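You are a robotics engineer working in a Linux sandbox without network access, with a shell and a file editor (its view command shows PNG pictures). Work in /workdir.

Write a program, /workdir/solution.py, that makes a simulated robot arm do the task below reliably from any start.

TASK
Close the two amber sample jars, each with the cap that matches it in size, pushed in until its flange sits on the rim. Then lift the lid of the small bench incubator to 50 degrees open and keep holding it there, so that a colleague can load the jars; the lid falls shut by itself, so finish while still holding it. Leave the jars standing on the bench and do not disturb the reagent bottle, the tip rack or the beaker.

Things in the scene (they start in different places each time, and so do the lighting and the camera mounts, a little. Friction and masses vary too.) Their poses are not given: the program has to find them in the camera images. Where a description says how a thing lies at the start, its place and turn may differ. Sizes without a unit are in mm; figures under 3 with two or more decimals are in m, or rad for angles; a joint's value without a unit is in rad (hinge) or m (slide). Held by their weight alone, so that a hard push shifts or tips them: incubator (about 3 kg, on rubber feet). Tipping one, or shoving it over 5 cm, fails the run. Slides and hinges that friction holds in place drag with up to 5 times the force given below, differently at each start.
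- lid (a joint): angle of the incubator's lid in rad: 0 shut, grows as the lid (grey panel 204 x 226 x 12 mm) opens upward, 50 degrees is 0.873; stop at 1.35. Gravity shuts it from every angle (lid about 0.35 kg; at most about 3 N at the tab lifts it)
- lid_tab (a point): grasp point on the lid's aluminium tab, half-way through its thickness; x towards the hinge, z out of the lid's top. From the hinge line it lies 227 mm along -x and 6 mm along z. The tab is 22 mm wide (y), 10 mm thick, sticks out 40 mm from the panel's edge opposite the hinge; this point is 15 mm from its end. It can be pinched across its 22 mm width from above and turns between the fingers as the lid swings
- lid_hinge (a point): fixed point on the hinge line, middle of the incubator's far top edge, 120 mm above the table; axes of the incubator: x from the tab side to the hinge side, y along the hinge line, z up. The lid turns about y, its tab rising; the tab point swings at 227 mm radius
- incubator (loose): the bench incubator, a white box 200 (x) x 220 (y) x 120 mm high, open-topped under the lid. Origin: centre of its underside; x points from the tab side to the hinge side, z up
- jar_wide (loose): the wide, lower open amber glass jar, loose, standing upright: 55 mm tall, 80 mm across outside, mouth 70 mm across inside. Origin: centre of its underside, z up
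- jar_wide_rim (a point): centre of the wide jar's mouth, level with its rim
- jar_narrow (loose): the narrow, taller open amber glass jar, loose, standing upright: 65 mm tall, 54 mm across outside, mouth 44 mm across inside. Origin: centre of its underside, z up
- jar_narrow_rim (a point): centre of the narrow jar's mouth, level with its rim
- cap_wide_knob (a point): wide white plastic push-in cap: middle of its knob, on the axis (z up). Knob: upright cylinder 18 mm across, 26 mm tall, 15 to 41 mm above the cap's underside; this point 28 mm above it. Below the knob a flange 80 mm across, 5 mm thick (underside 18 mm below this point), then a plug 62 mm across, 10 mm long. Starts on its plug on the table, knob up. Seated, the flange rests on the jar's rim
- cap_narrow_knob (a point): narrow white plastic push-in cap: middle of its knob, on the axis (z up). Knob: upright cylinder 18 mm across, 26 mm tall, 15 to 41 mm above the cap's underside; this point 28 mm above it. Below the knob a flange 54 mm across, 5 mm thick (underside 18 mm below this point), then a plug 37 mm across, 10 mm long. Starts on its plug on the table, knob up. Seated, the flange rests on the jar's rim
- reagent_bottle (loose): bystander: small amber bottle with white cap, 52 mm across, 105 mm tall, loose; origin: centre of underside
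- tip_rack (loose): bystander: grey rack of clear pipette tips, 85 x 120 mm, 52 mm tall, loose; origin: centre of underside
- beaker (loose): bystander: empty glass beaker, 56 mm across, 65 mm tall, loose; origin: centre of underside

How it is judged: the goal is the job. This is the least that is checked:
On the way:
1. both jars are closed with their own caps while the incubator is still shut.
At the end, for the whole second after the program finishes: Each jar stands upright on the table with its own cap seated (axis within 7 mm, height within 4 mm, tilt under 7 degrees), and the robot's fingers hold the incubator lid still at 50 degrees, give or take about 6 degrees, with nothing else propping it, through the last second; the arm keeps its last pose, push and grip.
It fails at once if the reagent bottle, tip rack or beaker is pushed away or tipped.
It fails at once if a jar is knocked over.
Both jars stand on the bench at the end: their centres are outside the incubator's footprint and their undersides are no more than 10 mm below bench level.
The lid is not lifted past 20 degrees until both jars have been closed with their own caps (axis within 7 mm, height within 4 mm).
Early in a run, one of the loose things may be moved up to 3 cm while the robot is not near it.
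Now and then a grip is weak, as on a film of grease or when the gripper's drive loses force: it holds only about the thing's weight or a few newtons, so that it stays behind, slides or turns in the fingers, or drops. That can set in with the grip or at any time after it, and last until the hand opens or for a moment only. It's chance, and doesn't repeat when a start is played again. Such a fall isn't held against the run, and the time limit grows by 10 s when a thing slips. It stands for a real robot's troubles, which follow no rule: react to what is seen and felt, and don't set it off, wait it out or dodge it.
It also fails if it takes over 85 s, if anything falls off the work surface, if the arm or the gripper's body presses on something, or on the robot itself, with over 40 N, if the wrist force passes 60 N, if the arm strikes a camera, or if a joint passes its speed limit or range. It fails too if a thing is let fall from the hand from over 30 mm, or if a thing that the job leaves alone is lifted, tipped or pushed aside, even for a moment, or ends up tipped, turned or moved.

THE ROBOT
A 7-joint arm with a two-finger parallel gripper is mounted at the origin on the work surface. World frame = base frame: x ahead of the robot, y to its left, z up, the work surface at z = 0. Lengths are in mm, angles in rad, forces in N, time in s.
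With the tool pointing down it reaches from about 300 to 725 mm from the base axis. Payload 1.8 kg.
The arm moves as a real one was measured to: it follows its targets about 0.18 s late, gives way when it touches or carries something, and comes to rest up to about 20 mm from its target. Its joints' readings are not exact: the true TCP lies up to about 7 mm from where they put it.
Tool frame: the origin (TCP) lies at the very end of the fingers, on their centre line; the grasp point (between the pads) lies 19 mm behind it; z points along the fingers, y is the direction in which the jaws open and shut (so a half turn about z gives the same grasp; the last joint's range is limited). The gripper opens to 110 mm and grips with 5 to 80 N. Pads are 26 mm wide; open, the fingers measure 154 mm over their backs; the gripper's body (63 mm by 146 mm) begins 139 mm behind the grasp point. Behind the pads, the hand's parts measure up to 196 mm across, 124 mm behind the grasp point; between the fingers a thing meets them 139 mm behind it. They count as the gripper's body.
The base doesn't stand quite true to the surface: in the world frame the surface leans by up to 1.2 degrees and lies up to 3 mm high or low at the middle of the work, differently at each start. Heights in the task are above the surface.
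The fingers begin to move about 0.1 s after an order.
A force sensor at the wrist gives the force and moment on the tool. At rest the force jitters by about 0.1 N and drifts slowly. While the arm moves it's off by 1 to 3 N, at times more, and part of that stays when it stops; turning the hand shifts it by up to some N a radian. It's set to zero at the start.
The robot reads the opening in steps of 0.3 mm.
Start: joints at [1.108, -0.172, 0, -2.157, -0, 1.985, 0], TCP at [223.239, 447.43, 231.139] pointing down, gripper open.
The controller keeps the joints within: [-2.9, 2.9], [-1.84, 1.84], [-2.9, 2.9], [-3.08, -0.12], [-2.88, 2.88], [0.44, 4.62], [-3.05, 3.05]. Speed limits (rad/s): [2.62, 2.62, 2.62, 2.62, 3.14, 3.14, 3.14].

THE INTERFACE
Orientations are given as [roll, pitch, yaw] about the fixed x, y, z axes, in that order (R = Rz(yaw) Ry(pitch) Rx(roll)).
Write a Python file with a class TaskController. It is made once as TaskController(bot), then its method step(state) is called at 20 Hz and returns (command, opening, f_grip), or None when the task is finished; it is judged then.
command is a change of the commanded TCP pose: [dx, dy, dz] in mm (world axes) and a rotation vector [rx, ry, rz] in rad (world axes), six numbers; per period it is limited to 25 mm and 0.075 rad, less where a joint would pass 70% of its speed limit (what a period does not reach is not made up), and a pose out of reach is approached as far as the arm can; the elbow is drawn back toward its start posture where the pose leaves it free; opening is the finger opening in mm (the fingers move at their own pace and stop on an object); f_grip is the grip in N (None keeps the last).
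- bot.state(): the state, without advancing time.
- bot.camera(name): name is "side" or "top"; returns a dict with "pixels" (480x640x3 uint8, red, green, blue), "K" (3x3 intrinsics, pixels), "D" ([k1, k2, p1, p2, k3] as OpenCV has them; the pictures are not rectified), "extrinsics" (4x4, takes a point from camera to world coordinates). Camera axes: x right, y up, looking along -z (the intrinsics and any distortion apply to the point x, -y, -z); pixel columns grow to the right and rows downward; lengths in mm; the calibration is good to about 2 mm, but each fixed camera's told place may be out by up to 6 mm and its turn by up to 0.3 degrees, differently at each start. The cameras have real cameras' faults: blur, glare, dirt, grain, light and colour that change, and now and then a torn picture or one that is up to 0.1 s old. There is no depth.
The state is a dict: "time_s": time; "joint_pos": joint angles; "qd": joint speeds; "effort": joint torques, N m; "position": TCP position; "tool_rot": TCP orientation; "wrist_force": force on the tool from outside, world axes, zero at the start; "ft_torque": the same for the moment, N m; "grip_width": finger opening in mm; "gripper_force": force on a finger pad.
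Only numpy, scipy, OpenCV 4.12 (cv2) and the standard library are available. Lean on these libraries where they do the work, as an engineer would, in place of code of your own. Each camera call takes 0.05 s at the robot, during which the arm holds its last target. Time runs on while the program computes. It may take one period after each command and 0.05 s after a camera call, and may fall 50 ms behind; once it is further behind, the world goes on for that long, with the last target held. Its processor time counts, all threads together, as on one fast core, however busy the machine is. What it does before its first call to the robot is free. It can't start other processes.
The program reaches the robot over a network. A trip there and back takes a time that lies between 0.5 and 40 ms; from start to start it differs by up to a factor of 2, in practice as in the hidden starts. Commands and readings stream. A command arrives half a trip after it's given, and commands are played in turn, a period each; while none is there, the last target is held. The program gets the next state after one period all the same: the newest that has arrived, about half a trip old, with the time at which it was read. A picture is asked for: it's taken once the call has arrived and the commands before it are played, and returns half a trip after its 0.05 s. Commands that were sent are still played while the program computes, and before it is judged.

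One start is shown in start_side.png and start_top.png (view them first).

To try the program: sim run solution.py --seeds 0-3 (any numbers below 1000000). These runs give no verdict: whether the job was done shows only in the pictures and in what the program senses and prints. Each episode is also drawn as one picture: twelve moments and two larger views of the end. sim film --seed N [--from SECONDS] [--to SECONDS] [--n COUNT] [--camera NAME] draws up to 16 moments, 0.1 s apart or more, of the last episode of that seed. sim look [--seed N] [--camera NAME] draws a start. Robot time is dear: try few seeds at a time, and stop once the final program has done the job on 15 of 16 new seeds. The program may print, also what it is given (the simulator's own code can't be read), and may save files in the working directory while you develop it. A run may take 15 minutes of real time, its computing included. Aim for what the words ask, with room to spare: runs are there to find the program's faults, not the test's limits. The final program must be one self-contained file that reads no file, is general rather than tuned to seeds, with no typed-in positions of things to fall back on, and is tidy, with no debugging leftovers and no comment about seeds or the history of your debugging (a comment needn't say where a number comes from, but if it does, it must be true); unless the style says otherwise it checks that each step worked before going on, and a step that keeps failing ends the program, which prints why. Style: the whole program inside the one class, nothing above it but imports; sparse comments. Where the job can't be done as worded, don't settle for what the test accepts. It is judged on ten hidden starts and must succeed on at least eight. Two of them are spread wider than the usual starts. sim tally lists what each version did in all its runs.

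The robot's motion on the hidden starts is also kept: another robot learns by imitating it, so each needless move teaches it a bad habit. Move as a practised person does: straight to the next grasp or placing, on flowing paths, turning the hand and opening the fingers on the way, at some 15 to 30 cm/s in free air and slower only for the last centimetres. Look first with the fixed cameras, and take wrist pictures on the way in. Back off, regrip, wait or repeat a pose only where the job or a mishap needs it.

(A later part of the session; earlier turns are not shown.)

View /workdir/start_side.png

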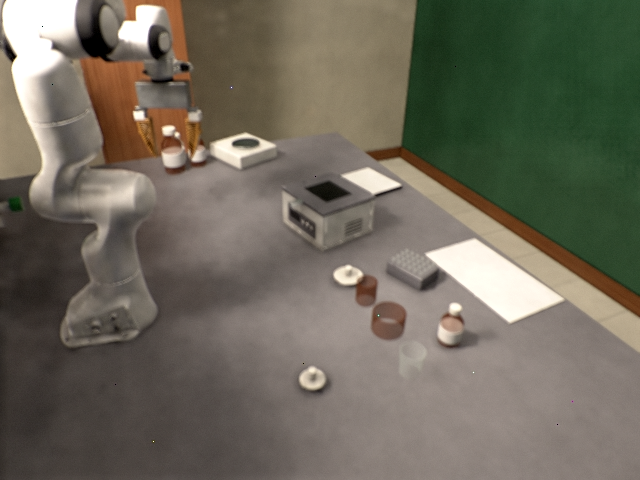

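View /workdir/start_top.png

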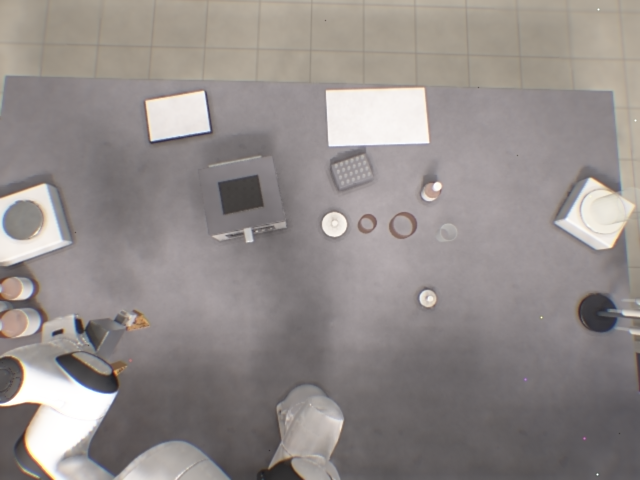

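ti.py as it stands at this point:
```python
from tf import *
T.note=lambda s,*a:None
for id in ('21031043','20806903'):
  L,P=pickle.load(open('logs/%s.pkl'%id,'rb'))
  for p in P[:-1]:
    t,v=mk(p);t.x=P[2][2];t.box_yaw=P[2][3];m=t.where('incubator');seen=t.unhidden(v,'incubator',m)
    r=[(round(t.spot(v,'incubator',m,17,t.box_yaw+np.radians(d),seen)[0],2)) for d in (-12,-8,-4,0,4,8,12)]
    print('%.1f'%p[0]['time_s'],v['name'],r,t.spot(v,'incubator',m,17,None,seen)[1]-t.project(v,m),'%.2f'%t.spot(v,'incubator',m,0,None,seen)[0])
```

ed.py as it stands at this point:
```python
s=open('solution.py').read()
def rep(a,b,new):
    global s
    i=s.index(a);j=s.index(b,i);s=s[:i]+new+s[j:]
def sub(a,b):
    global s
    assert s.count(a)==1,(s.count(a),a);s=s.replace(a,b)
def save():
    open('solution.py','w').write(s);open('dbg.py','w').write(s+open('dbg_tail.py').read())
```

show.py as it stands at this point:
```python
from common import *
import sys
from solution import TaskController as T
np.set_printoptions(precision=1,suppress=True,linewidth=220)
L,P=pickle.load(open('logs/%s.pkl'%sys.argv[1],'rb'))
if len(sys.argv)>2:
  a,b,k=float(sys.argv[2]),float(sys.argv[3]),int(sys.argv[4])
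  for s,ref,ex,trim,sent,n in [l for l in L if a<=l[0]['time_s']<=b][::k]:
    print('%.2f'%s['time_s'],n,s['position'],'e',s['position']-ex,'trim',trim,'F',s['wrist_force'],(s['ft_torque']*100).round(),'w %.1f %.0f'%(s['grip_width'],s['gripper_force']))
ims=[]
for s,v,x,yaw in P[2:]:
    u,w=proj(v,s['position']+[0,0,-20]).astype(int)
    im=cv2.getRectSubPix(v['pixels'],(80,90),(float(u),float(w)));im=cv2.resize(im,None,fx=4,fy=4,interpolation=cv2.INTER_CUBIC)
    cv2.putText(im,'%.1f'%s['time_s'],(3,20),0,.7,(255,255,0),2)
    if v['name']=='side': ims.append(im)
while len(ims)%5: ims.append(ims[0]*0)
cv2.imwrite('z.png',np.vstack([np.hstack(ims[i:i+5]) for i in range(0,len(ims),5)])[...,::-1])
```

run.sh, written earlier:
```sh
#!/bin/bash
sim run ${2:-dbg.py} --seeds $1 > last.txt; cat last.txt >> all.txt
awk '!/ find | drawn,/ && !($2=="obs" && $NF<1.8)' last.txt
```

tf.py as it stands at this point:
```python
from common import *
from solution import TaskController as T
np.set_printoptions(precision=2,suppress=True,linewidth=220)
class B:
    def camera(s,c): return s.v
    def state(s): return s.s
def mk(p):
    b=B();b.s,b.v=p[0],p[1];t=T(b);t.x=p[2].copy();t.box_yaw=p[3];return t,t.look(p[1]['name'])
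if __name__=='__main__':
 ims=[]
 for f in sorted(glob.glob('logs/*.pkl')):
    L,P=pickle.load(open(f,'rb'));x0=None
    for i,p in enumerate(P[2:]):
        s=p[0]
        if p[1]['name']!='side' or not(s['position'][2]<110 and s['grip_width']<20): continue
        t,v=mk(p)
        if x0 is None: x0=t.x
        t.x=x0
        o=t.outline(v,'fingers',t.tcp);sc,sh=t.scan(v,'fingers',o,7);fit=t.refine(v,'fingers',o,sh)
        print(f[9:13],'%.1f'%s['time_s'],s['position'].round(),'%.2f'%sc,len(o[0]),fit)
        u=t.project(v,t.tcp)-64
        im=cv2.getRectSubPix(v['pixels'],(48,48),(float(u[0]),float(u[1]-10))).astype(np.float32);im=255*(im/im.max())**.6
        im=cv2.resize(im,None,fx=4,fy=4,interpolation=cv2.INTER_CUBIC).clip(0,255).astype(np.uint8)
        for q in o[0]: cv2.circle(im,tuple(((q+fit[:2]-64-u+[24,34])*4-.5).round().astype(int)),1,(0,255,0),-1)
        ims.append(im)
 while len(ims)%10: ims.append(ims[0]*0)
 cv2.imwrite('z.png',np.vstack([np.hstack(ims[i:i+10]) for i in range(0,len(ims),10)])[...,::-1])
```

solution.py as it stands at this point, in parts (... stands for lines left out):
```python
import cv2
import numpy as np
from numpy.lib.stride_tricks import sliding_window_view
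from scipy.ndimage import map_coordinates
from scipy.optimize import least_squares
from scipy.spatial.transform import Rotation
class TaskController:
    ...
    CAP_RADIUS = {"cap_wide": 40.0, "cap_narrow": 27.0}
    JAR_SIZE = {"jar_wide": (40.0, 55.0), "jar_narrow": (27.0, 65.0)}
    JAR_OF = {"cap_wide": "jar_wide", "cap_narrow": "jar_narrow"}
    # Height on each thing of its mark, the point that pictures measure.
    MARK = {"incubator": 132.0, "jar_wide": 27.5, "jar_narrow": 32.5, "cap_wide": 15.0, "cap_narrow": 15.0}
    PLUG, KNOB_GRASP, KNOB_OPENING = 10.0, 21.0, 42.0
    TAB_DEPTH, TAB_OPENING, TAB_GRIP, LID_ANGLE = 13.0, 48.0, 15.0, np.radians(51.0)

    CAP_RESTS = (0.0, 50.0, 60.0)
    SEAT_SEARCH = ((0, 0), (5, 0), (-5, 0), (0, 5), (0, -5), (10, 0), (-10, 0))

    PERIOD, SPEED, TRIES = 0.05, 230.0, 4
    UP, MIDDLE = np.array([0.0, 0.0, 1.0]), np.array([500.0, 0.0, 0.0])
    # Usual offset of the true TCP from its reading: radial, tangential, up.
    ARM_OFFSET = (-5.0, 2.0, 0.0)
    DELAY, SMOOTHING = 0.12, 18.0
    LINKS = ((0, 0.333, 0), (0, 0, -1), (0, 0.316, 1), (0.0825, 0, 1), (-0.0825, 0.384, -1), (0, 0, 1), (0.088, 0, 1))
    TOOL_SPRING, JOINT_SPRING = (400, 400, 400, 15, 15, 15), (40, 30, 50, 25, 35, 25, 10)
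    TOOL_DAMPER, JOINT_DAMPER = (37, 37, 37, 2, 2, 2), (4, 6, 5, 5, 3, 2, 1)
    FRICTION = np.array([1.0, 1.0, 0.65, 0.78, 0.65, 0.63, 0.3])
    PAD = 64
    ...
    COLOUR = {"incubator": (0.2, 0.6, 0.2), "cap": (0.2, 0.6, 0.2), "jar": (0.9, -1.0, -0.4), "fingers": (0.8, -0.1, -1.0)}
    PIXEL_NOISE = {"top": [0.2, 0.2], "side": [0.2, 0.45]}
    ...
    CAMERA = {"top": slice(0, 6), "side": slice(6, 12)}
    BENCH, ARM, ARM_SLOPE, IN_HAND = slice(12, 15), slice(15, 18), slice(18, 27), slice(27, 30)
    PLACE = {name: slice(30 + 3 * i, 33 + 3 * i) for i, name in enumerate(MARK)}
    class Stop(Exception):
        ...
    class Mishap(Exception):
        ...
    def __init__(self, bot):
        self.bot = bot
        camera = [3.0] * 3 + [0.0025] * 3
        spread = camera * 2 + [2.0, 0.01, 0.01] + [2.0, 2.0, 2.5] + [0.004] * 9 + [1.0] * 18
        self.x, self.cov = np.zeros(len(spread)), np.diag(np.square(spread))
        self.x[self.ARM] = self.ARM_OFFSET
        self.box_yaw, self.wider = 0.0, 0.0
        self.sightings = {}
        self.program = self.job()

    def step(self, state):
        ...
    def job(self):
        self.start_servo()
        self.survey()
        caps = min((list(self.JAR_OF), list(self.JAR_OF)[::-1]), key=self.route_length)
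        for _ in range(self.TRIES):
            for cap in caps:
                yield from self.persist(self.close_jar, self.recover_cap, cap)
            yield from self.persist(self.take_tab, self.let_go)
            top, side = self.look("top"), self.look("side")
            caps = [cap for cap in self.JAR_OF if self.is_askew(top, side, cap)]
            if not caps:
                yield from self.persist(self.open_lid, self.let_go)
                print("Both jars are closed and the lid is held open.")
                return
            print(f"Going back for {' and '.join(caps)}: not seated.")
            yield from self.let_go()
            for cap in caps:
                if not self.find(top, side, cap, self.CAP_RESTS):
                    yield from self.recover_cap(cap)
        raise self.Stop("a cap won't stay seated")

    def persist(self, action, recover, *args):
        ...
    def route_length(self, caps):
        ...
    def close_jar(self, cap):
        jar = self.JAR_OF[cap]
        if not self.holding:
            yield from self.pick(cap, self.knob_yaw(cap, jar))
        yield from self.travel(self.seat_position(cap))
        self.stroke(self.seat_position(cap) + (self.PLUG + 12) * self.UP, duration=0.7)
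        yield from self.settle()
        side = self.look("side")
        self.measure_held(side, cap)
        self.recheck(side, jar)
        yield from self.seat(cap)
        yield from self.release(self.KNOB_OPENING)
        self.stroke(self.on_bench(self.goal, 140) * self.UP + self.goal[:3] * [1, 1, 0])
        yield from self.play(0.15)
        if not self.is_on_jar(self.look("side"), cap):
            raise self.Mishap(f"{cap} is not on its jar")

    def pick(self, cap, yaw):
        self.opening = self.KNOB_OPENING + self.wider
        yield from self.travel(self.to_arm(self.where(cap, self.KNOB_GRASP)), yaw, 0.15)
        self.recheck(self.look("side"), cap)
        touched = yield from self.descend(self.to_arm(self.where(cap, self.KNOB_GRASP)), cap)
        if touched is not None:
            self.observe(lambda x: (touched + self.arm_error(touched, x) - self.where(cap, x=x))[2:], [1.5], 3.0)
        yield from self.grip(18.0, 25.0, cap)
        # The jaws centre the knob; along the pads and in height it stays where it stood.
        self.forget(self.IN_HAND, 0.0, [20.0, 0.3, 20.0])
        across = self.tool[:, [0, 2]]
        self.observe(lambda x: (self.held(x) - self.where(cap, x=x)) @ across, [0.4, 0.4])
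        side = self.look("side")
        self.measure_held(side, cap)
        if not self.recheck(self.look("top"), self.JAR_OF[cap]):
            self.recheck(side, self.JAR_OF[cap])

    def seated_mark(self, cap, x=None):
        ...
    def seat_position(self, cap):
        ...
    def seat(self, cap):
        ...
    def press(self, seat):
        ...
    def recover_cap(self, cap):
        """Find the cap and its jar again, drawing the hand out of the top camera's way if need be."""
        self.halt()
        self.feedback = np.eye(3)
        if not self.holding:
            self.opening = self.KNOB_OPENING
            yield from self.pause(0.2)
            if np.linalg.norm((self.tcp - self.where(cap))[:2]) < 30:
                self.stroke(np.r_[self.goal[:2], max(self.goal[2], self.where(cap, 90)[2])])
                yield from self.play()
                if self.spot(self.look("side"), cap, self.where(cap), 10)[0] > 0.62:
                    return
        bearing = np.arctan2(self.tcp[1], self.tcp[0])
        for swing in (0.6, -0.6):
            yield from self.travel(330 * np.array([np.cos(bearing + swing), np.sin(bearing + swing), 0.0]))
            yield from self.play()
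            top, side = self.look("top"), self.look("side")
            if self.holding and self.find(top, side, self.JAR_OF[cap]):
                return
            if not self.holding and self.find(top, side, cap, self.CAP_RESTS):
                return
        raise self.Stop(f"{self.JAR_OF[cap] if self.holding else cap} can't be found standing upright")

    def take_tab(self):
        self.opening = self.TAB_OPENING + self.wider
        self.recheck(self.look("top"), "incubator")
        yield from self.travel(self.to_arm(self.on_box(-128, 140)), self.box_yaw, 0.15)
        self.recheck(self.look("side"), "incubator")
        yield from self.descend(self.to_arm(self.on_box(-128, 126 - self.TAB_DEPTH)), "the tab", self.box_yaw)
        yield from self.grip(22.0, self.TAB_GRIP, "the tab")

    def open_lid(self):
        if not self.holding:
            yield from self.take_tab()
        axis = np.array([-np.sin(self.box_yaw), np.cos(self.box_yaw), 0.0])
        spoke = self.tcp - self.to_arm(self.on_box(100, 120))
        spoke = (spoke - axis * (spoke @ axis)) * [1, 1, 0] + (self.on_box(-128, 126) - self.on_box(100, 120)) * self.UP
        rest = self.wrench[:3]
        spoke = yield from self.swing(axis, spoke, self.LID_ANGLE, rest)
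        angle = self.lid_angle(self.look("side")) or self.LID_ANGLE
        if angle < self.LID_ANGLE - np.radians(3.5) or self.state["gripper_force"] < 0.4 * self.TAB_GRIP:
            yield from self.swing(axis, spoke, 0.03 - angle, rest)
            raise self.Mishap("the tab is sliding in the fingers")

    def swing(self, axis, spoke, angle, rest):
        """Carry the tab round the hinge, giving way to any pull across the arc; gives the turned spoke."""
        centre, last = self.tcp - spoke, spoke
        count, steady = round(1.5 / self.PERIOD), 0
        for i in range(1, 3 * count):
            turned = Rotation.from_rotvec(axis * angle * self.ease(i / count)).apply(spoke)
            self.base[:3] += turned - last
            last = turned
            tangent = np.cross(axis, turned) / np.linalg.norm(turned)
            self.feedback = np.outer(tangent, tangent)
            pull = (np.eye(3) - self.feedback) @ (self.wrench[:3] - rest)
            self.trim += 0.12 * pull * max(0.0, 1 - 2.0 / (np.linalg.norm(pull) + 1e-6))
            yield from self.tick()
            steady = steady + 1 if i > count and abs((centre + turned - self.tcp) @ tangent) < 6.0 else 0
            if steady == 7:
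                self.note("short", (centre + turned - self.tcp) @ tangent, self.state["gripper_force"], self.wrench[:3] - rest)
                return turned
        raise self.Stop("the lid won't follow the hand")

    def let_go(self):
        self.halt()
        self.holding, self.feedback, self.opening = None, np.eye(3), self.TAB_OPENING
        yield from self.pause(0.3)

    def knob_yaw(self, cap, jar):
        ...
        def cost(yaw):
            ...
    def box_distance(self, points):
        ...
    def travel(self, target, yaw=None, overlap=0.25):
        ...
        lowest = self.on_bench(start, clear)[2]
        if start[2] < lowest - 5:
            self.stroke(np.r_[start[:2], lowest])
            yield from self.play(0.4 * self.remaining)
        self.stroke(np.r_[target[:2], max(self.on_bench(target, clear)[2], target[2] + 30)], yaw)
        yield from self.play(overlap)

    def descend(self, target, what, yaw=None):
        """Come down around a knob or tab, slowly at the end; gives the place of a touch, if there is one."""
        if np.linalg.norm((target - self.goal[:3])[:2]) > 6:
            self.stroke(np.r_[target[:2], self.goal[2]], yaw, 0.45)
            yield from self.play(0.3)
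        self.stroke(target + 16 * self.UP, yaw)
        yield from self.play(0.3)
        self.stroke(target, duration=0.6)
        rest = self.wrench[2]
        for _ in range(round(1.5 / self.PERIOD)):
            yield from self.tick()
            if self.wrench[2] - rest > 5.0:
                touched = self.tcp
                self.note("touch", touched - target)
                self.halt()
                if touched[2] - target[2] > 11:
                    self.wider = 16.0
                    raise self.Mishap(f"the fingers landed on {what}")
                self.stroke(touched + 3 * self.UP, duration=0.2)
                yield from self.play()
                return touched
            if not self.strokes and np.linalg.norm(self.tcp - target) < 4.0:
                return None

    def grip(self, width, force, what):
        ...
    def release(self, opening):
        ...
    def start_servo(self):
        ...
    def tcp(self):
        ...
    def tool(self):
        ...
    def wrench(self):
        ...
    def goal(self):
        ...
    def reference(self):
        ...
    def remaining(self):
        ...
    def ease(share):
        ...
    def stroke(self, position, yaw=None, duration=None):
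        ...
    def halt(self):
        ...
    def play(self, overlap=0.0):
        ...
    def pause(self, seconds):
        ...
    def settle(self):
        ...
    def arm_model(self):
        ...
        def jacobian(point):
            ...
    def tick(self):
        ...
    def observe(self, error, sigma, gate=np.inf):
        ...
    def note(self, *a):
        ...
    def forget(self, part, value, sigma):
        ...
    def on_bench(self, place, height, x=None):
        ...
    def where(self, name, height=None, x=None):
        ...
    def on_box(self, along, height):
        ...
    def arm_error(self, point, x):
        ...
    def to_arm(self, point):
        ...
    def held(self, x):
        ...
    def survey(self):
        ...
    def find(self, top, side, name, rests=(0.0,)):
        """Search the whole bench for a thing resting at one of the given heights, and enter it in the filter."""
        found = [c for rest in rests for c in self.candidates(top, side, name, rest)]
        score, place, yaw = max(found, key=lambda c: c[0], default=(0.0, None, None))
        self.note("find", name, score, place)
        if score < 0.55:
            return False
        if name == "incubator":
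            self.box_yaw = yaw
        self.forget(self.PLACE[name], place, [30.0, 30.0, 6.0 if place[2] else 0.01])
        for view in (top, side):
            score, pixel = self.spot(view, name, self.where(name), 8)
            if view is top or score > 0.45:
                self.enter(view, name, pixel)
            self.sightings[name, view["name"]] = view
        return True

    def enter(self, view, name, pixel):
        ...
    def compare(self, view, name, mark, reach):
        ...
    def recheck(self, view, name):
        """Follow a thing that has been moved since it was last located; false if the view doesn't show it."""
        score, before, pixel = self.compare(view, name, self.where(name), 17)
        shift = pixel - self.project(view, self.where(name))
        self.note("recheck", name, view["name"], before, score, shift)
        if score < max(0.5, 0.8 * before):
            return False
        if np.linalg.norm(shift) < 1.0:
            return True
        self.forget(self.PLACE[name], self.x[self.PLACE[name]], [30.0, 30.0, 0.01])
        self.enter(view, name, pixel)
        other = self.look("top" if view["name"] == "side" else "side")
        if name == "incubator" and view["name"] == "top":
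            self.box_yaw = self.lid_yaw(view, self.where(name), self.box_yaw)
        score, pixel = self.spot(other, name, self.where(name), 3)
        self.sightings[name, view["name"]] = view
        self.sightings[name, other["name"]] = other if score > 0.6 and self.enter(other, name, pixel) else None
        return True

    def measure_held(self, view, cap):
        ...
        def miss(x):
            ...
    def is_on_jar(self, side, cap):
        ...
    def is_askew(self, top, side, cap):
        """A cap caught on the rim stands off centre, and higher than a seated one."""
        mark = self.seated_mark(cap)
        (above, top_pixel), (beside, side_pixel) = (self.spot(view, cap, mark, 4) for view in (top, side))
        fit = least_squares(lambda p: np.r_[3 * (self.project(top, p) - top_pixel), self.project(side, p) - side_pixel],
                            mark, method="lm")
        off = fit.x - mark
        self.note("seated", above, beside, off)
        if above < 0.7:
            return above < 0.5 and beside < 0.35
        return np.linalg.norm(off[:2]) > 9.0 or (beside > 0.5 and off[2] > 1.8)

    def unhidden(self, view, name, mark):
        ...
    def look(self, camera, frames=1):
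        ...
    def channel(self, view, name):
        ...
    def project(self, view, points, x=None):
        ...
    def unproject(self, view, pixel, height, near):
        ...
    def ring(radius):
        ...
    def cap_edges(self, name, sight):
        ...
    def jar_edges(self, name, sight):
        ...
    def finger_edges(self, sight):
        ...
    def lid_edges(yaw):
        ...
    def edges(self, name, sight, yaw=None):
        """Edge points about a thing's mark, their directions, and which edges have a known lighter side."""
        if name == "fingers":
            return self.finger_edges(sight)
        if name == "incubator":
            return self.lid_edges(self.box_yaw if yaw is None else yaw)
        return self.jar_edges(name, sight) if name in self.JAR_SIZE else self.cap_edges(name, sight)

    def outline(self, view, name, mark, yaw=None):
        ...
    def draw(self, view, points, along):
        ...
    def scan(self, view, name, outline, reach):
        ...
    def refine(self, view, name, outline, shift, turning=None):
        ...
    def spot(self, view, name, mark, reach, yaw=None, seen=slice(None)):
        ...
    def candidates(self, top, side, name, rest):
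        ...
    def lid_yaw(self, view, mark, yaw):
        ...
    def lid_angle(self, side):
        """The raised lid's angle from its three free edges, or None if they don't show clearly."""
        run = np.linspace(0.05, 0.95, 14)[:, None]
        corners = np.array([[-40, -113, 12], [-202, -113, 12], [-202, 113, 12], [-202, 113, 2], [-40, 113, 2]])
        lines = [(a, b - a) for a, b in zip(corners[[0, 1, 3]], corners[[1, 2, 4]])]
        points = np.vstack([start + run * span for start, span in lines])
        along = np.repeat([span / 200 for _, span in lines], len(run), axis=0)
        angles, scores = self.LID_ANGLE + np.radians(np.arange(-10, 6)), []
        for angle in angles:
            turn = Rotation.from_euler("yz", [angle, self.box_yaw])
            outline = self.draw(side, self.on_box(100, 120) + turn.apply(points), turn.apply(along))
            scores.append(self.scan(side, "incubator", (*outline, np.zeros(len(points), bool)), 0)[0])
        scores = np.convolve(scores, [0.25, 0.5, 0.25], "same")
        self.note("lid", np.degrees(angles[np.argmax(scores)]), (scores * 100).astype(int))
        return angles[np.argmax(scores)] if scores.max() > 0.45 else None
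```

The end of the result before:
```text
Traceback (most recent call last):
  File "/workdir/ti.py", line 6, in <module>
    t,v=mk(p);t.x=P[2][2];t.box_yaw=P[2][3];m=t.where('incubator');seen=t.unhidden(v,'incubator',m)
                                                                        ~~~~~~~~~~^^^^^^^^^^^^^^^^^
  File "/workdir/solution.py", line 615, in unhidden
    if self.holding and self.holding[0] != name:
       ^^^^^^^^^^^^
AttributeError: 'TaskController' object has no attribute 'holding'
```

```bash
cd /workdir; sed -i 's/t.box_yaw=p\[3\];/t.box_yaw=p[3];t.holding=None;/' tf.py; python3 ti.py
```

```text
0.1 top [0.4, 0.49, 0.69, 0.83, 0.71, 0.51, 0.42] [ 0.04 -0.02] 0.83
0.2 side [0.52, 0.57, 0.64, 0.71, 0.71, 0.63, 0.5] [ 0.06 -0.18] 0.71
3.8 side [0.52, 0.51, 0.49, 0.45, 0.44, 0.42, 0.39] [6.94 4.52] 0.35
5.4 side [0.49, 0.49, 0.42, 0.32, 0.32, 0.31, 0.32] [13.33 15.94] 0.10
5.5 top [0.39, 0.46, 0.66, 0.79, 0.63, 0.51, 0.42] [-3.65  4.6 ] 0.06
9.1 top [0.38, 0.47, 0.67, 0.81, 0.63, 0.5, 0.41] [-3.65  4.6 ] 0.05
9.2 side [0.6, 0.63, 0.62, 0.57, 0.53, 0.54, 0.52] [-5.46 -0.81] 0.31
10.8 side [0.33, 0.3, 0.28, 0.27, 0.27, 0.28, 0.28] [-8.93 -2.53] 0.03
12.4 side [0.38, 0.38, 0.37, 0.34, 0.34, 0.33, 0.3] [-8.68 -9.51] 0.15
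12.4 top [0.39, 0.46, 0.67, 0.81, 0.64, 0.5, 0.41] [-3.65  4.6 ] 0.06
14.6 side [0.48, 0.49, 0.49, 0.43, 0.42, 0.44, 0.45] [-5.67 -0.79] 0.17
16.2 side [0.58, 0.61, 0.6, 0.55, 0.52, 0.53, 0.51] [-5.44 -0.82] 0.26
16.8 side [0.43, 0.45, 0.42, 0.36, 0.37, 0.37, 0.36] [-12.68  -6.31] 0.19
18.4 side [0.31, 0.33, 0.32, 0.33, 0.34, 0.34, 0.33] [-3.07 -2.07] 0.30
18.5 top [0.39, 0.46, 0.67, 0.81, 0.63, 0.5, 0.4] [-3.65  4.6 ] 0.06
21.4 side [0.57, 0.61, 0.59, 0.54, 0.52, 0.54, 0.52] [-5.38 -0.83] 0.29
22.7 side [0.6, 0.63, 0.62, 0.56, 0.54, 0.56, 0.53] [-5.47 -0.83] 0.33
22.8 top [0.42, 0.53, 0.52, 0.6, 0.56, 0.49, 0.42] [-3.97  4.65] 0.14
24.5 side [0.51, 0.55, 0.52, 0.45, 0.45, 0.52, 0.48] [-5.27 -0.6 ] 0.24
25.8 top [0.26, 0.32, 0.4, 0.48, 0.43, 0.4, 0.36] [ -5.32 -11.42] 0.02
25.8 side [0.63, 0.67, 0.68, 0.68, 0.68, 0.65, 0.57] [-4.7 -0.4] 0.52
0.1 top [0.44, 0.5, 0.73, 0.83, 0.73, 0.48, 0.38] [-0.   0.1] 0.83
0.2 side [0.53, 0.57, 0.7, 0.76, 0.8, 0.75, 0.69] [0.31 0.1 ] 0.70
3.2 side [0.32, 0.31, 0.34, 0.39, 0.47, 0.45, 0.43] [1.23 1.23] 0.33
4.7 side [0.36, 0.38, 0.39, 0.36, 0.34, 0.35, 0.39] [-16.62 -13.75] 0.09
4.8 top [0.42, 0.5, 0.72, 0.83, 0.73, 0.48, 0.38] [-2.16 -7.79] 0.43
8.1 side [0.51, 0.54, 0.64, 0.74, 0.77, 0.72, 0.68] [ 5.23 -2.41] 0.37
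11.8 side [0.51, 0.54, 0.64, 0.74, 0.77, 0.72, 0.67] [ 5.16 -2.43] 0.37
12.9 side [0.52, 0.55, 0.65, 0.75, 0.78, 0.73, 0.68] [ 5.16 -2.4 ] 0.38
14.5 side [0.41, 0.43, 0.57, 0.64, 0.67, 0.64, 0.59] [ 6.8  -2.28] 0.29
14.5 top [0.42, 0.5, 0.72, 0.83, 0.73, 0.47, 0.37] [-2.16 -7.8 ] 0.42
17.4 side [0.51, 0.55, 0.64, 0.75, 0.77, 0.73, 0.68] [ 5.23 -2.41] 0.36
18.9 side [0.52, 0.55, 0.65, 0.75, 0.78, 0.73, 0.68] [ 5.21 -2.41] 0.38
18.9 top [0.45, 0.51, 0.72, 0.82, 0.72, 0.48, 0.38] [-2.18 -7.79] 0.43
19.0 side [0.52, 0.54, 0.64, 0.75, 0.78, 0.73, 0.68] [ 5.21 -2.4 ] 0.38
21.1 side [0.55, 0.59, 0.64, 0.73, 0.78, 0.75, 0.71] [ 5.19 -2.39] 0.38
22.3 top [0.38, 0.36, 0.41, 0.46, 0.33, 0.34, 0.3] [-1.98 -7.8 ] 0.14
22.3 side [0.51, 0.53, 0.61, 0.64, 0.64, 0.58, 0.54] [ 5.37 -2.32] 0.39
```

```bash
cd /workdir; python3 - <<'E'
from ed import *
import ed
sub('''        if not self.recheck(self.look("top"), self.JAR_OF[cap]):
            self.recheck(side, self.JAR_OF[cap])
''','''        top = self.look("top")
        hidden = [name for name in self.untouched if not self.recheck(top, name)]
        if self.JAR_OF[cap] in hidden:
            self.recheck(side, self.JAR_OF[cap])
''')
sub('''        # The jaws centre''','''        self.untouched = [name for name in self.untouched if name != cap]
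        # The jaws centre''')
sub('''        yield from self.seat(cap)
''','''        self.untouched = [name for name in self.untouched if name != jar]
        yield from self.seat(cap)
''')
sub("        self.sightings = {}\n","        self.sightings, self.untouched = {}, list(self.MARK)\n")
sub('''self.box_yaw, 0.15)
        self.recheck(self.look("side"), "incubator")
''','''self.box_yaw)
''')
sub('''"the tab", self.box_yaw)''','''"the tab")''')
sub("def descend(self, target, what, yaw=None):","def descend(self, target, what):")
sub("self.goal[2]], yaw, 0.45)","self.goal[2]], duration=0.45)")
sub("self.stroke(target + 16 * self.UP, yaw)","self.stroke(target + 16 * self.UP)")
sub('''        if name == "incubator" and view["name"] == "top":
            self.box_yaw''','''        if name == "incubator":
            self.box_yaw''')
sub("score < max(0.5, 0.8 * before)","score < max(0.45, 0.68 * before)")
sub("    CAP_RESTS = (0.0, 50.0, 60.0)\n","")
ed.s=ed.s.replace("self.find(top, side, cap, self.CAP_RESTS)","self.find(top, side, cap, on_jar=True)")
rep("    def find(","        score, place, yaw = max",'''    def find(self, top, side, name, on_jar=False):
        """Search the bench for a thing, for a cap also the top of its jar if asked, and enter it in the filter."""
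        found = list(self.candidates(top, side, name, 0.0))
        if on_jar:
            jar = self.JAR_OF[name]
            raised = self.candidates(top, side, name, self.JAR_SIZE[jar][1] - 0.5 * self.PLUG)
            found += [c for c in raised if np.linalg.norm((c[1] - self.where(jar))[:2]) < 35]
''')
sub("        if score < 0.55:\n","        if score < (0.68 if on_jar else 0.58):\n")
sub("            if steady == 7:\n","            if steady == 3:\n                self.feedback = np.zeros((3, 3))\n                yield from self.pause(0.3)\n")
sub("angle < self.LID_ANGLE - np.radians(3.5)","angle < self.LID_ANGLE - np.radians(4.5)")
sub('''        self.note("lid", np.degrees(angles[np.argmax(scores)]), (scores * 100).astype(int))
        return angles[np.argmax(scores)] if''','''        # Smaller angles also match, on the panel's lower edges.
        self.note("lid", np.degrees(angles[scores >= 0.94 * scores.max()][-1]), (scores * 100).astype(int))
        return angles[scores >= 0.94 * scores.max()][-1] if''')
sub('''self.TAB_OPENING
        yield from self.pause(0.3)''','''self.TAB_OPENING
        yield from self.pause(0.6)''')
save()
E
cat > inj_tail.py <<'E'
B2=TaskController
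class TaskController(B2):
    def __init__(s,bot):
        B2.__init__(s,bot); s.k={}
    def once(s,k):
        s.k[k]=s.k.get(k,0)+1; return s.k[k]
    def step(s,st):
        r=B2.step(s,st)
        if r is None: return r
        if s.holding and s.holding[0]=='the tab' and s.tcp[2]>200 and s.once('lid')<=1: s.until=st['time_s']+.5
        if st['time_s']<getattr(s,'until',0): return r[0],40,r[2]
        return r
    def seat(s,cap):
        if cap==s.RIM and s.once('rim')==1:
            s.stroke(s.goal[:3]+[4,9,0]); yield from s.settle()
            yield from s.press(s.seat_position(cap)+[4,9,0])
        else: yield from B2.seat(s,cap)
    def seat_position(s,cap):
        return B2.seat_position(s,cap)+(0 if cap==s.RIM else np.array([-3,-6,0]))
E
(cat dbg.py inj_tail.py; echo "    RIM='cap_narrow'") > inj1.py; (cat dbg.py inj_tail.py; echo "    RIM='cap_wide'") > inj2.py;./run.sh 10 inj1.py;./run.sh 8 inj2.py
```

```text
seed 10: ran (37.24 s, 0.69 s of it while the program computed)
  peaks (forces smoothed over 0.04 s; joint_speed as a share of its limit): {'wrist_N': 7.05, 'joint_speed': 0.36}
  printed:
    id 21200499
    5.47 recheck incubator top 0.84 0.79 [-3.69  4.61]
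    9.03 pressed [ 1.33  0.13 -0.11] [-1.11  0.82  6.84  0.32  0.44 -0.01]
    9.73 on_jar 0.78 [0.33 2.21]
    16.84 on_jar 0.58 [ 0.74 -1.58]
    19.80 seated 0.9 0.82 [-2.16 -5.   -2.1 ]
    19.80 seated 0.88 0.56 [2.1  3.65 2.34]
    Going back for cap_narrow: not seated.
    20.40 find cap_narrow 0.77 [697.61 -29.82  60.  ]
    26.01 pressed [1.13 0.8  2.82] [-0.27  0.09  4.09 -0.12  0.27 -0.02]
    26.66 on_jar 0.76 [0.21 0.84]
    29.67 seated 0.9 0.81 [-2.03 -5.05 -2.19]
    29.67 seated 0.88 0.56 [ 1.01 -0.48 -3.72]
    Trying again: the tab slipped from the fingers.
    31.97 recheck incubator top 0.8 0.47 [-1.2 -0.3]
    35.82 short 3.65 15.0 [-0.61 -1.32 -3.16]
    35.87 lid 51.0 [32 44 46 47 50 55 58 60 63 66 62 54 46 43 40 28]
    Both jars are closed and the lid is held open.
1 run
seed 8: ran (28.32 s, 0.78 s of it while the program computed)
  peaks (forces smoothed over 0.04 s; joint_speed as a share of its limit): {'wrist_N': 7.46, 'joint_speed': 0.34}
  printed:
    id 21311479
    3.24 recheck cap_wide side 0.85 0.83 [ 4.89 -2.24]
    9.50 on_jar 0.67 [ 0.68 -0.95]
    12.41 recheck jar_narrow top 0.89 0.29 [-0.22 -0.1 ]
    15.71 pressed [ 0.93 -0.06 -0.76] [-0.66  0.95  5.11  0.25  0.33  0.  ]
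    16.37 on_jar 0.76 [0.36 2.13]
    20.82 seated 0.92 0.6 [ 5.42  6.72 -0.81]
    20.82 seated 0.85 0.77 [-1.89 -4.5  -1.58]
    Trying again: the tab slipped from the fingers.
    26.98 short 3.59 14.99 [-0.99 -1.52 -2.44]
    27.02 lid 50.0 [21 30 34 43 53 61 63 62 61 60 57 50 44 39 35 25]
    Both jars are closed and the lid is held open.
1 run
```

```bash
cd /workdir; cat > zj.py <<'E'
from tf import *
import sys
ims=[]
for id in sys.argv[1:]:
  L,P=pickle.load(open('logs/%s.pkl'%id,'rb'))
  for p in ([p for p in P if p[1]['name']=='top' and p[0]['grip_width']<25 and p[0]['position'][2]>80][0],P[-1]):
    t,v=mk(p)
    for c in t.JAR_OF:
        u=t.project(v,t.where(t.JAR_OF[c],45))-64
        im=cv2.getRectSubPix(v['pixels'],(50,56),(float(u[0]),float(u[1]))).astype(np.float32);im=255*(im/im.max())**.7
        ims.append(cv2.resize(im,None,fx=8,fy=8,interpolation=cv2.INTER_CUBIC).clip(0,255).astype(np.uint8))
cv2.imwrite('z2.png',np.vstack([np.hstack(ims[i:i+4]) for i in range(0,len(ims),4)])[...,::-1])
E
python3 zj.py 21311479 21200499; python3 show.py 21311479 8 9.3 1
```

View /workdir/z2.png

```text
8.00 close_jar.seat.settle [ 603.9 -108.1   88.3] e [0.8 1.7 0.4] trim [ 2.  -1.7  3.2] F [0.2 0.7 0. ] [-0. -2.  1.] w 15.1 25
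8.05 close_jar.seat.settle [ 604.7 -106.5   88.2] e [1.1 2.2 0.3] trim [ 1.9 -1.8  3.2] F [ 0.4  0.7 -0.5] [ 1. -3.  1.] w 15.1 25
8.10 close_jar.seat.settle [ 605.  -105.6   88. ] e [1.1 2.4 0.1] trim [ 1.9 -1.9  3.2] F [-0.2  0.7 -0.1] [ 0. -2.  0.] w 15.1 25
8.15 close_jar.seat.press [ 605.1 -105.3   87.8] e [ 0.9  2.2 -0.1] trim [ 1.8 -2.1  3.2] F [ 0.   0.1 -0.4] [-1. -1.  1.] w 15.1 25
8.20 close_jar.seat.press [ 605.  -105.5   87.7] e [ 0.7  1.7 -0.3] trim [ 1.8 -2.2  3.2] F [ 0.  -0.2 -0.3] [-4. -2. -1.] w 15.1 25
8.25 close_jar.seat.press [ 604.8 -106.    87.6] e [ 0.5  1.1 -0.3] trim [ 1.7 -2.2  3.2] F [-0.  -0.  -0.6] [-5. -0. -0.] w 15.1 25
8.30 close_jar.seat.press [ 604.7 -106.5   87.5] e [ 0.3  0.4 -0.2] trim [ 1.7 -2.3  3.2] F [ 0.3  0.1 -0.5] [-8.  2. -0.] w 15.1 25
8.35 close_jar.seat.press [ 604.5 -106.9   87.3] e [ 0.2 -0.2  0.1] trim [ 1.7 -2.2  3.2] F [ 0.2  0.2 -0.5] [-8.  1.  0.] w 15.1 25
8.40 close_jar.seat.press [ 604.4 -107.2   87. ] e [ 0.1 -0.6  0.4] trim [ 1.7 -2.2  3.2] F [ 0.3 -0.  -0.3] [-9.  3.  0.] w 15.1 25
8.45 close_jar.seat.press [ 604.4 -107.2   86.2] e [ 0.1 -0.8  0.7] trim [ 1.7 -2.2  3.2] F [ 0.   0.3 -0.2] [-8. -1. -0.] w 15.1 25
8.50 close_jar.seat.press [ 604.3 -106.9   84.8] e [ 0.1 -0.7  0.8] trim [ 1.7 -2.1  3.2] F [-0.2  0.3 -0.6] [-7. -1. -0.] w 15.1 25
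8.55 close_jar.seat.press [ 604.1 -106.5   82.9] e [-0.1 -0.4  0.7] trim [ 1.7 -2.1  3.2] F [0.1 0.4 0.1] [-7.  1. -0.] w 15.1 25
8.60 close_jar.seat.press [ 603.9 -106.    80.6] e [-0.3  0.   0.5] trim [ 1.7 -2.1  3.2] F [-0.1  0.2  0.6] [-6.  1. -0.] w 15.1 25
8.65 close_jar.seat.press [ 603.6 -105.6   78. ] e [-0.5  0.4  0.2] trim [ 1.8 -2.1  3.2] F [ 0.   0.8 -0.4] [-5.  1. -0.] w 15.1 25
8.70 close_jar.seat.press [ 603.5 -105.2   75.3] e [-0.6  0.7 -0. ] trim [ 1.8 -2.2  3.2] F [0.3 0.4 0.3] [-9.  9. -1.] w 15.1 25
8.75 close_jar.seat.press [ 604.1 -105.6   74.3] e [-0.   0.3  1.4] trim [ 1.8 -2.2  3.2] F [-1.4  1.1  8.1] [16. 42.  3.] w 15.1 25
8.80 close_jar.seat.press [ 605.2 -105.8   74.6] e [1.1 0.1 4.1] trim [ 1.7 -2.2  3.2] F [-0.3  0.7  5.2] [ 1. 12.  1.] w 15.1 25
8.85 close_jar.release [ 605.8 -105.9   74.6] e [1.7 0.  6.2] trim [ 1.7 -2.2  3.2] F [-0.5  0.4  4.3] [ 1. 18.  1.] w 15.1 25
8.90 close_jar.release [ 606.2 -106.    74.6] e [ 2.1 -0.   7.8] trim [ 1.7 -2.2  3.2] F [-0.2  0.7  4. ] [ 2. 18.  0.] w 15.1 25
8.95 close_jar.release [ 606.3 -106.    74.6] e [ 2.2 -0.1  8.4] trim [ 1.7 -2.2  3.2] F [-0.3  0.4  4.4] [ 2. 20.  1.] w 15.1 25
9.00 close_jar.play [ 606.3 -106.1   74.6] e [ 1.9 -0.2  7.7] trim [ 1.6 -2.2  2.7] F [-0.1  0.1 -0.5] [-5. 11. -0.] w 24.2 0
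9.05 close_jar.play [ 606.4 -106.    74.6] e [ 1.7 -0.1  6.1] trim [ 1.5 -2.2  2.4] F [-0.2  0.3 -0.1] [-5. 11.  1.] w 35.5 0
9.10 close_jar.play [ 606.9 -105.9   75. ] e [1.8 0.  4.5] trim [ 1.4 -2.2  2.1] F [ 0.2 -0.2  0.3] [-7.  2. -0.] w 39.8 0
9.15 close_jar.play [ 607.1 -105.6   75.2] e [1.8 0.3 2.5] trim [ 1.3 -2.2  2. ] F [0.5 0.  0.1] [-7. -2.  1.] w 41.3 0
9.20 close_jar.play [ 606.9 -105.3   75.4] e [1.4 0.6 0.1] trim [ 1.2 -2.2  1.9] F [-0.   0.1 -0.8] [-5.  1. -0.] w 41.8 0
9.25 close_jar.play [ 606.5 -105.    76.5] e [ 0.9  0.9 -2.5] trim [ 1.2 -2.3  2.1] F [-0.6  1.1 -1.5] [-5.  2.  0.] w 41.8 0
9.30 close_jar.play [ 606.2 -104.9   79.2] e [ 0.5  1.  -4.6] trim [ 1.1 -2.3  2.4] F [ 0.3  0.6 -1.2] [-6.  3. -0.] w 42.1 0
```

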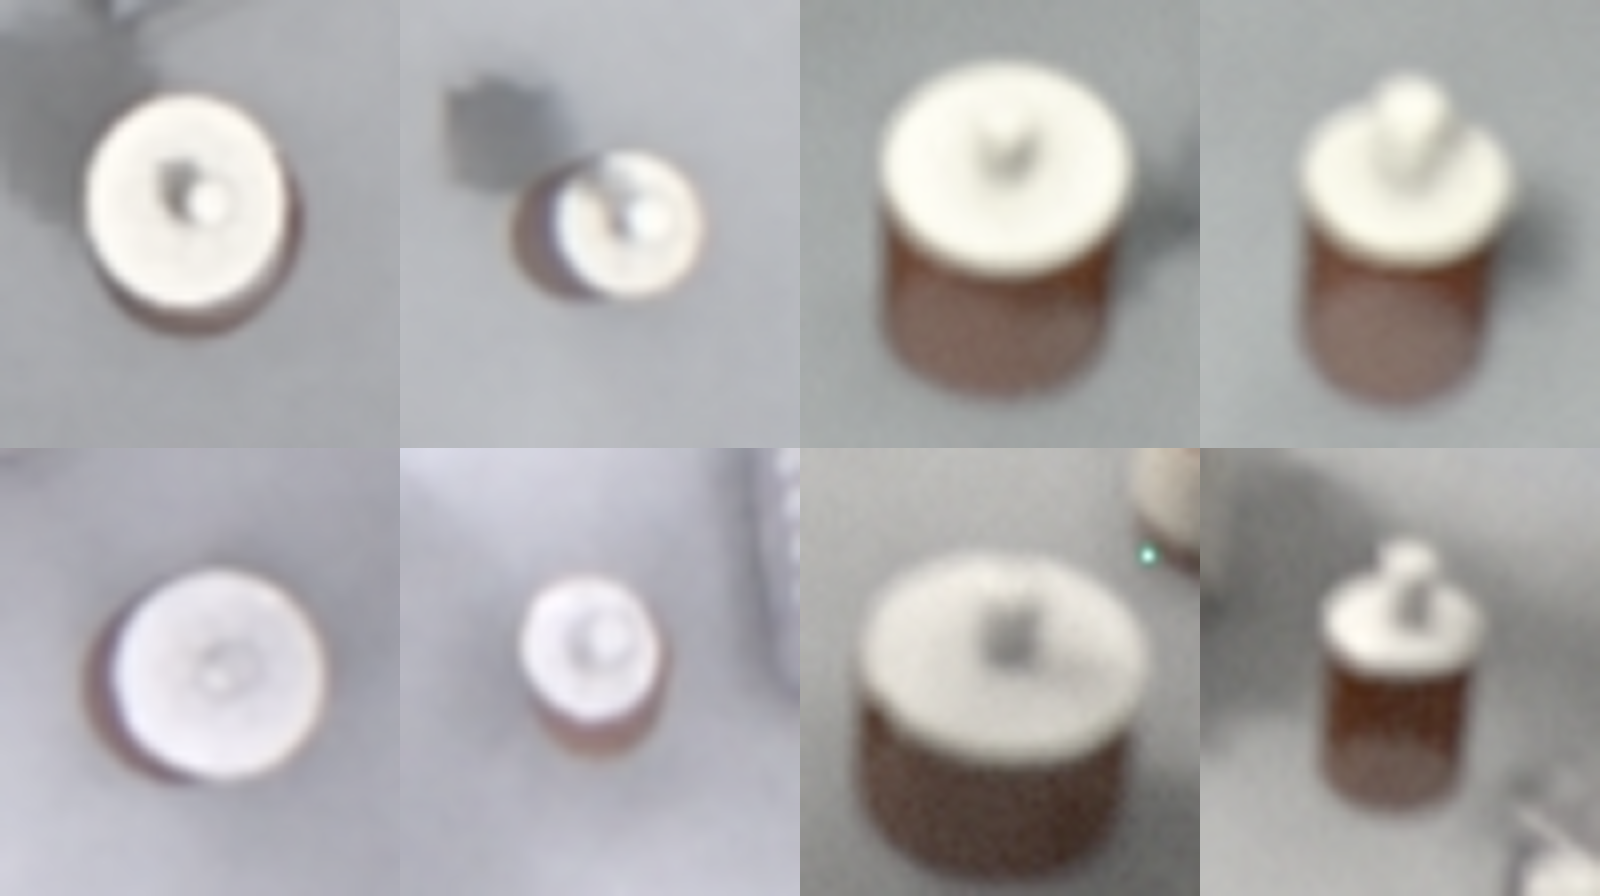

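```bash
cd /workdir; python3 - <<'E'
from ed import *
sub("np.linalg.norm(off[:2]) > 9.0","np.linalg.norm(off[:2]) > 6.3")
save()
E
./run.sh 9,11,13,14,17,18,21,22
```

```text
seed 9: ran (23.67 s, 0.94 s of it while the program computed)
  peaks (forces smoothed over 0.04 s; joint_speed as a share of its limit): {'wrist_N': 7.23, 'joint_speed': 0.27}
  printed:
    id 21411676
    0.21 obs [ 4.52 -1.23] 2.34
    5.94 recheck jar_wide top 0.84 0.8 [-5.06  5.14]
    6.00 recheck cap_wide top 0.83 0.36 [-0.04  0.14]
    9.25 pressed [ 0.65 -0.04  1.19] [-0.59 -0.27  2.69  0.02  0.16  0.01]
    9.90 on_jar 0.75 [0.47 0.21]
    15.46 recheck jar_wide side 0.8 0.83 [ 0.43 -1.08]
    16.86 pressed [ 1.37 -0.51 -0.91] [-0.98 -0.53  5.09 -0.02  0.35  0.01]
    17.56 on_jar 0.84 [-0.03  0.28]
    20.22 seated 0.82 0.82 [ 1.25  0.69 -1.53]
    20.22 seated 0.83 0.81 [ 1.62  0.28 -1.82]
    22.27 short 4.44 15.0 [-0.69 -1.59 -5.07]
    22.32 lid 51.0 [31 42 43 45 50 58 66 71 72 71 69 67 65 62 60 44]
    Both jars are closed and the lid is held open.
seed 11: ran (22.13 s, 0.7 s of it while the program computed)
  peaks (forces smoothed over 0.04 s; joint_speed as a share of its limit): {'wrist_N': 8.66, 'joint_speed': 0.41}
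  printed:
    id 21412011
    3.31 recheck cap_wide side 0.72 0.73 [5.16 3.19]
    8.22 pressed [ 1.27 -0.46  0.39] [-0.53 -0.15  3.85  0.02  0.25 -0.01]
    8.92 on_jar 0.63 [0.53 0.74]
    9.72 recheck cap_narrow side 0.56 0.48 [-0.22 -0.02]
    11.38 recheck jar_narrow top 0.88 0.32 [-0.42  0.5 ]
    14.53 pressed [ 1.56 -0.31  0.32] [-1.06  0.08  5.83  0.08  0.33  0.  ]
    15.18 on_jar 0.62 [0.46 0.62]
    18.68 seated 0.83 0.73 [ 1.4  -0.88 -2.05]
    18.68 seated 0.82 0.6 [ 2.16  1.24 -2.25]
    20.73 short 3.17 15.0 [-2.28 -0.36 -1.98]
    20.78 lid 54.0 [29 40 40 39 41 38 32 29 32 39 45 50 53 50 44 30]
    Both jars are closed and the lid is held open.
seed 13: ran (22.78 s, 0.89 s of it while the program computed)
  peaks (forces smoothed over 0.04 s; joint_speed as a share of its limit): {'wrist_N': 7.39, 'joint_speed': 0.4}
  printed:
    id 21411994
    5.36 recheck incubator top 0.77 0.74 [ 7.12 -5.06]
    8.76 pressed [ 1.61 -0.07 -0.81] [-0.53  0.14  5.25  0.01  0.36  0.01]
    9.46 on_jar 0.81 [0.49 0.24]
    15.87 pressed [ 1.52  0.09 -0.22] [-0.53  0.28  4.96  0.02  0.35  0.02]
    16.52 on_jar 0.69 [ 0.19 -0.45]
    19.32 seated 0.87 0.82 [ 1.6   0.16 -1.43]
    19.32 seated 0.85 0.69 [2.15 1.08 0.16]
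    21.38 short 3.83 15.07 [-0.94 -1.05 -3.28]
    21.43 lid 51.0 [29 40 43 49 55 59 63 68 73 77 76 71 61 50 43 31]
    Both jars are closed and the lid is held open.
seed 14: ran (23.04 s, 0.9 s of it while the program computed)
  peaks (forces smoothed over 0.04 s; joint_speed as a share of its limit): {'wrist_N': 8.31, 'joint_speed': 0.35}
  printed:
    id 21412144
    5.89 recheck incubator top 0.84 0.81 [-1.95  4.93]
    5.94 recheck jar_narrow top 0.87 0.4 [ 3.66 -1.27]
    9.27 pressed [ 1.6  -0.1   0.69] [-1.43  0.78  6.32  0.09  0.42 -0.01]
    9.93 on_jar 0.54 [ 0.25 -0.36]
    16.88 pressed [1.1  0.17 0.71] [-0.78 -0.26  3.12 -0.04  0.16 -0.  ]
    17.58 on_jar 0.85 [ 0.75 -0.35]
    19.64 seated 0.9 0.85 [ 2.52  2.27 -1.12]
    19.64 seated 0.84 0.65 [ 3.4   0.86 -0.85]
    21.69 short 4.46 14.97 [-1.53 -1.35 -4.82]
    21.74 lid 50.0 [31 42 45 49 58 69 77 79 78 75 68 60 55 52 49 35]
    Both jars are closed and the lid is held open.
seed 17: ran (24.91 s, 0.71 s of it while the program computed)
  peaks (forces smoothed over 0.04 s; joint_speed as a share of its limit): {'wrist_N': 7.83, 'joint_speed': 0.34}
  printed:
    id 21473813
    0.21 obs [0.85 2.54] 3.36
    0.21 obs [-0.69 -1.55] 2.75
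    5.42 recheck cap_narrow top 0.88 0.88 [-4.29 -5.67]
    8.82 pressed [ 1.6  -0.21 -2.17] [-1.39  0.82  6.    0.04  0.47  0.  ]
    9.53 on_jar 0.71 [0.27 0.47]
    10.07 recheck cap_narrow side 0.8 0.64 [-1.5   0.14]
    14.74 pressed [ 1.18 -0.52  6.56] [-0.87  0.49  5.84  0.02  0.47  0.04]
    15.84 pressed [-0.47  0.35  7.34] [-0.89  0.38  5.23  0.03  0.39  0.02]
    17.34 pressed [ 0.33 -0.1  -2.18] [-0.28 -0.22  2.33 -0.21  0.11 -0.01]
    17.99 on_jar 0.71 [-0.39  1.57]
    21.45 seated 0.9 0.64 [ 1.35  0.59 -3.55]
    21.45 seated 0.89 0.67 [-1.57 -0.15 -3.98]
    23.50 short 3.83 15.0 [-0.88 -1.24 -3.62]
    23.55 lid 49.0 [27 39 44 49 53 56 61 67 65 57 46 38 36 34 33 24]
    Both jars are closed and the lid is held open.
seed 18: ran (23.99 s, 0.8 s of it while the program computed)
  peaks (forces smoothed over 0.04 s; joint_speed as a share of its limit): {'wrist_N': 7.82, 'joint_speed': 0.38}
  printed:
    id 21474070
    5.22 recheck incubator top 0.75 0.75 [ 0.71 -5.35]
    8.72 pressed [ 1.59 -0.1   1.03] [-1.37  0.25  5.49  0.01  0.37  0.  ]
    9.43 on_jar 0.86 [ 0.23 -0.11]
    15.78 pressed [ 1.35 -0.25  0.87] [-0.63  0.83  5.2   0.18  0.28 -0.01]
    16.43 on_jar 0.7 [0.21 0.13]
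    20.54 seated 0.83 0.86 [ 2.16  1.23 -0.83]
    20.54 seated 0.8 0.65 [ 2.09  1.71 -1.91]
    22.59 short 3.22 14.99 [-2.2   0.11 -5.02]
    22.64 lid 54.0 [32 44 47 50 53 50 48 51 53 50 47 51 56 56 53 38]
    Both jars are closed and the lid is held open.
seed 21: ran (35.43 s, 0.92 s of it while the program computed)
  peaks (forces smoothed over 0.04 s; joint_speed as a share of its limit): {'wrist_N': 9.32, 'joint_speed': 0.36}
  printed:
    id 21475270
    0.21 obs [ 0.73 -3.72] 2.01
    3.44 recheck cap_narrow side 0.56 0.49 [-0.54 -0.18]
    5.05 recheck incubator top 0.83 0.83 [ 0.43 -7.33]
    9.11 pressed [ 0.95  0.2  -0.07] [-0.24  0.55  4.21  0.03  0.26 -0.02]
    9.76 on_jar 0.34 [1.83 0.23]
    Trying again: cap_narrow is not on its jar.
    12.17 find cap_narrow 0.73 [ 520.63 -349.8    60.  ]
    14.22 recheck cap_narrow side 0.29 0.4 [ 0.42 -0.17]
    15.42 recheck cap_wide top 0.91 0.41 [ 12.86 -16.21]
    17.57 pressed [ 0.63 -0.18  5.27] [-0.25  0.56  4.36  0.13  0.29 -0.01]
    18.98 pressed [ 0.34 -0.64  5.  ] [-0.89  0.17  6.42  0.11  0.46  0.01]
    19.88 pressed [ 0.99 -0.23 14.63] [-0.54  0.53  7.    0.12  0.53 -0.01]
    21.23 pressed [ 0.07 -0.33  4.98] [-0.04  0.42  5.04  0.16  0.32  0.01]
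    21.88 on_jar 0.37 [ 0.94 -1.42]
    28.23 pressed [ 0.92  0.1  -1.37] [-0.12  0.29  2.72  0.07  0.24  0.01]
    28.94 on_jar 0.68 [ 0.94 -0.43]
    31.94 seated 0.9 0.72 [ 2.18  1.39 -0.84]
    31.94 seated 0.86 0.43 [ 2.61  2.87 -1.6 ]
    33.99 short 4.16 17.36 [-2.07 -0.86 -5.72]
    34.05 lid 51.0 [19 27 28 31 35 40 45 51 60 69 71 67 58 48 39 25]
    Both jars are closed and the lid is held open.
seed 22: ran (22.99 s, 0.8 s of it while the program computed)
  peaks (forces smoothed over 0.04 s; joint_speed as a share of its limit): {'wrist_N': 6.23, 'joint_speed': 0.34}
  printed:
    id 21479445
    9.17 pressed [0.64 0.15 2.54] [-1.15  1.08  5.77  0.17  0.39  0.01]
    9.82 on_jar 0.77 [0.38 0.02]
    10.97 recheck cap_wide side 0.88 0.86 [-6.08 -1.66]
    16.28 pressed [ 0.16 -0.22 -0.02] [-0.69 -0.18  1.7   0.02  0.16  0.01]
    16.98 on_jar 0.77 [0.03 0.21]
    19.59 seated 0.91 0.79 [ 0.35  0.29 -1.29]
    19.59 seated 0.89 0.77 [ 1.31  1.77 -2.32]
    21.64 short 4.66 14.99 [-1.04 -1.52 -3.57]
    21.69 lid 50.0 [26 36 40 45 54 63 73 78 80 79 75 70 63 54 45 30]
    Both jars are closed and the lid is held open.
8 run
```

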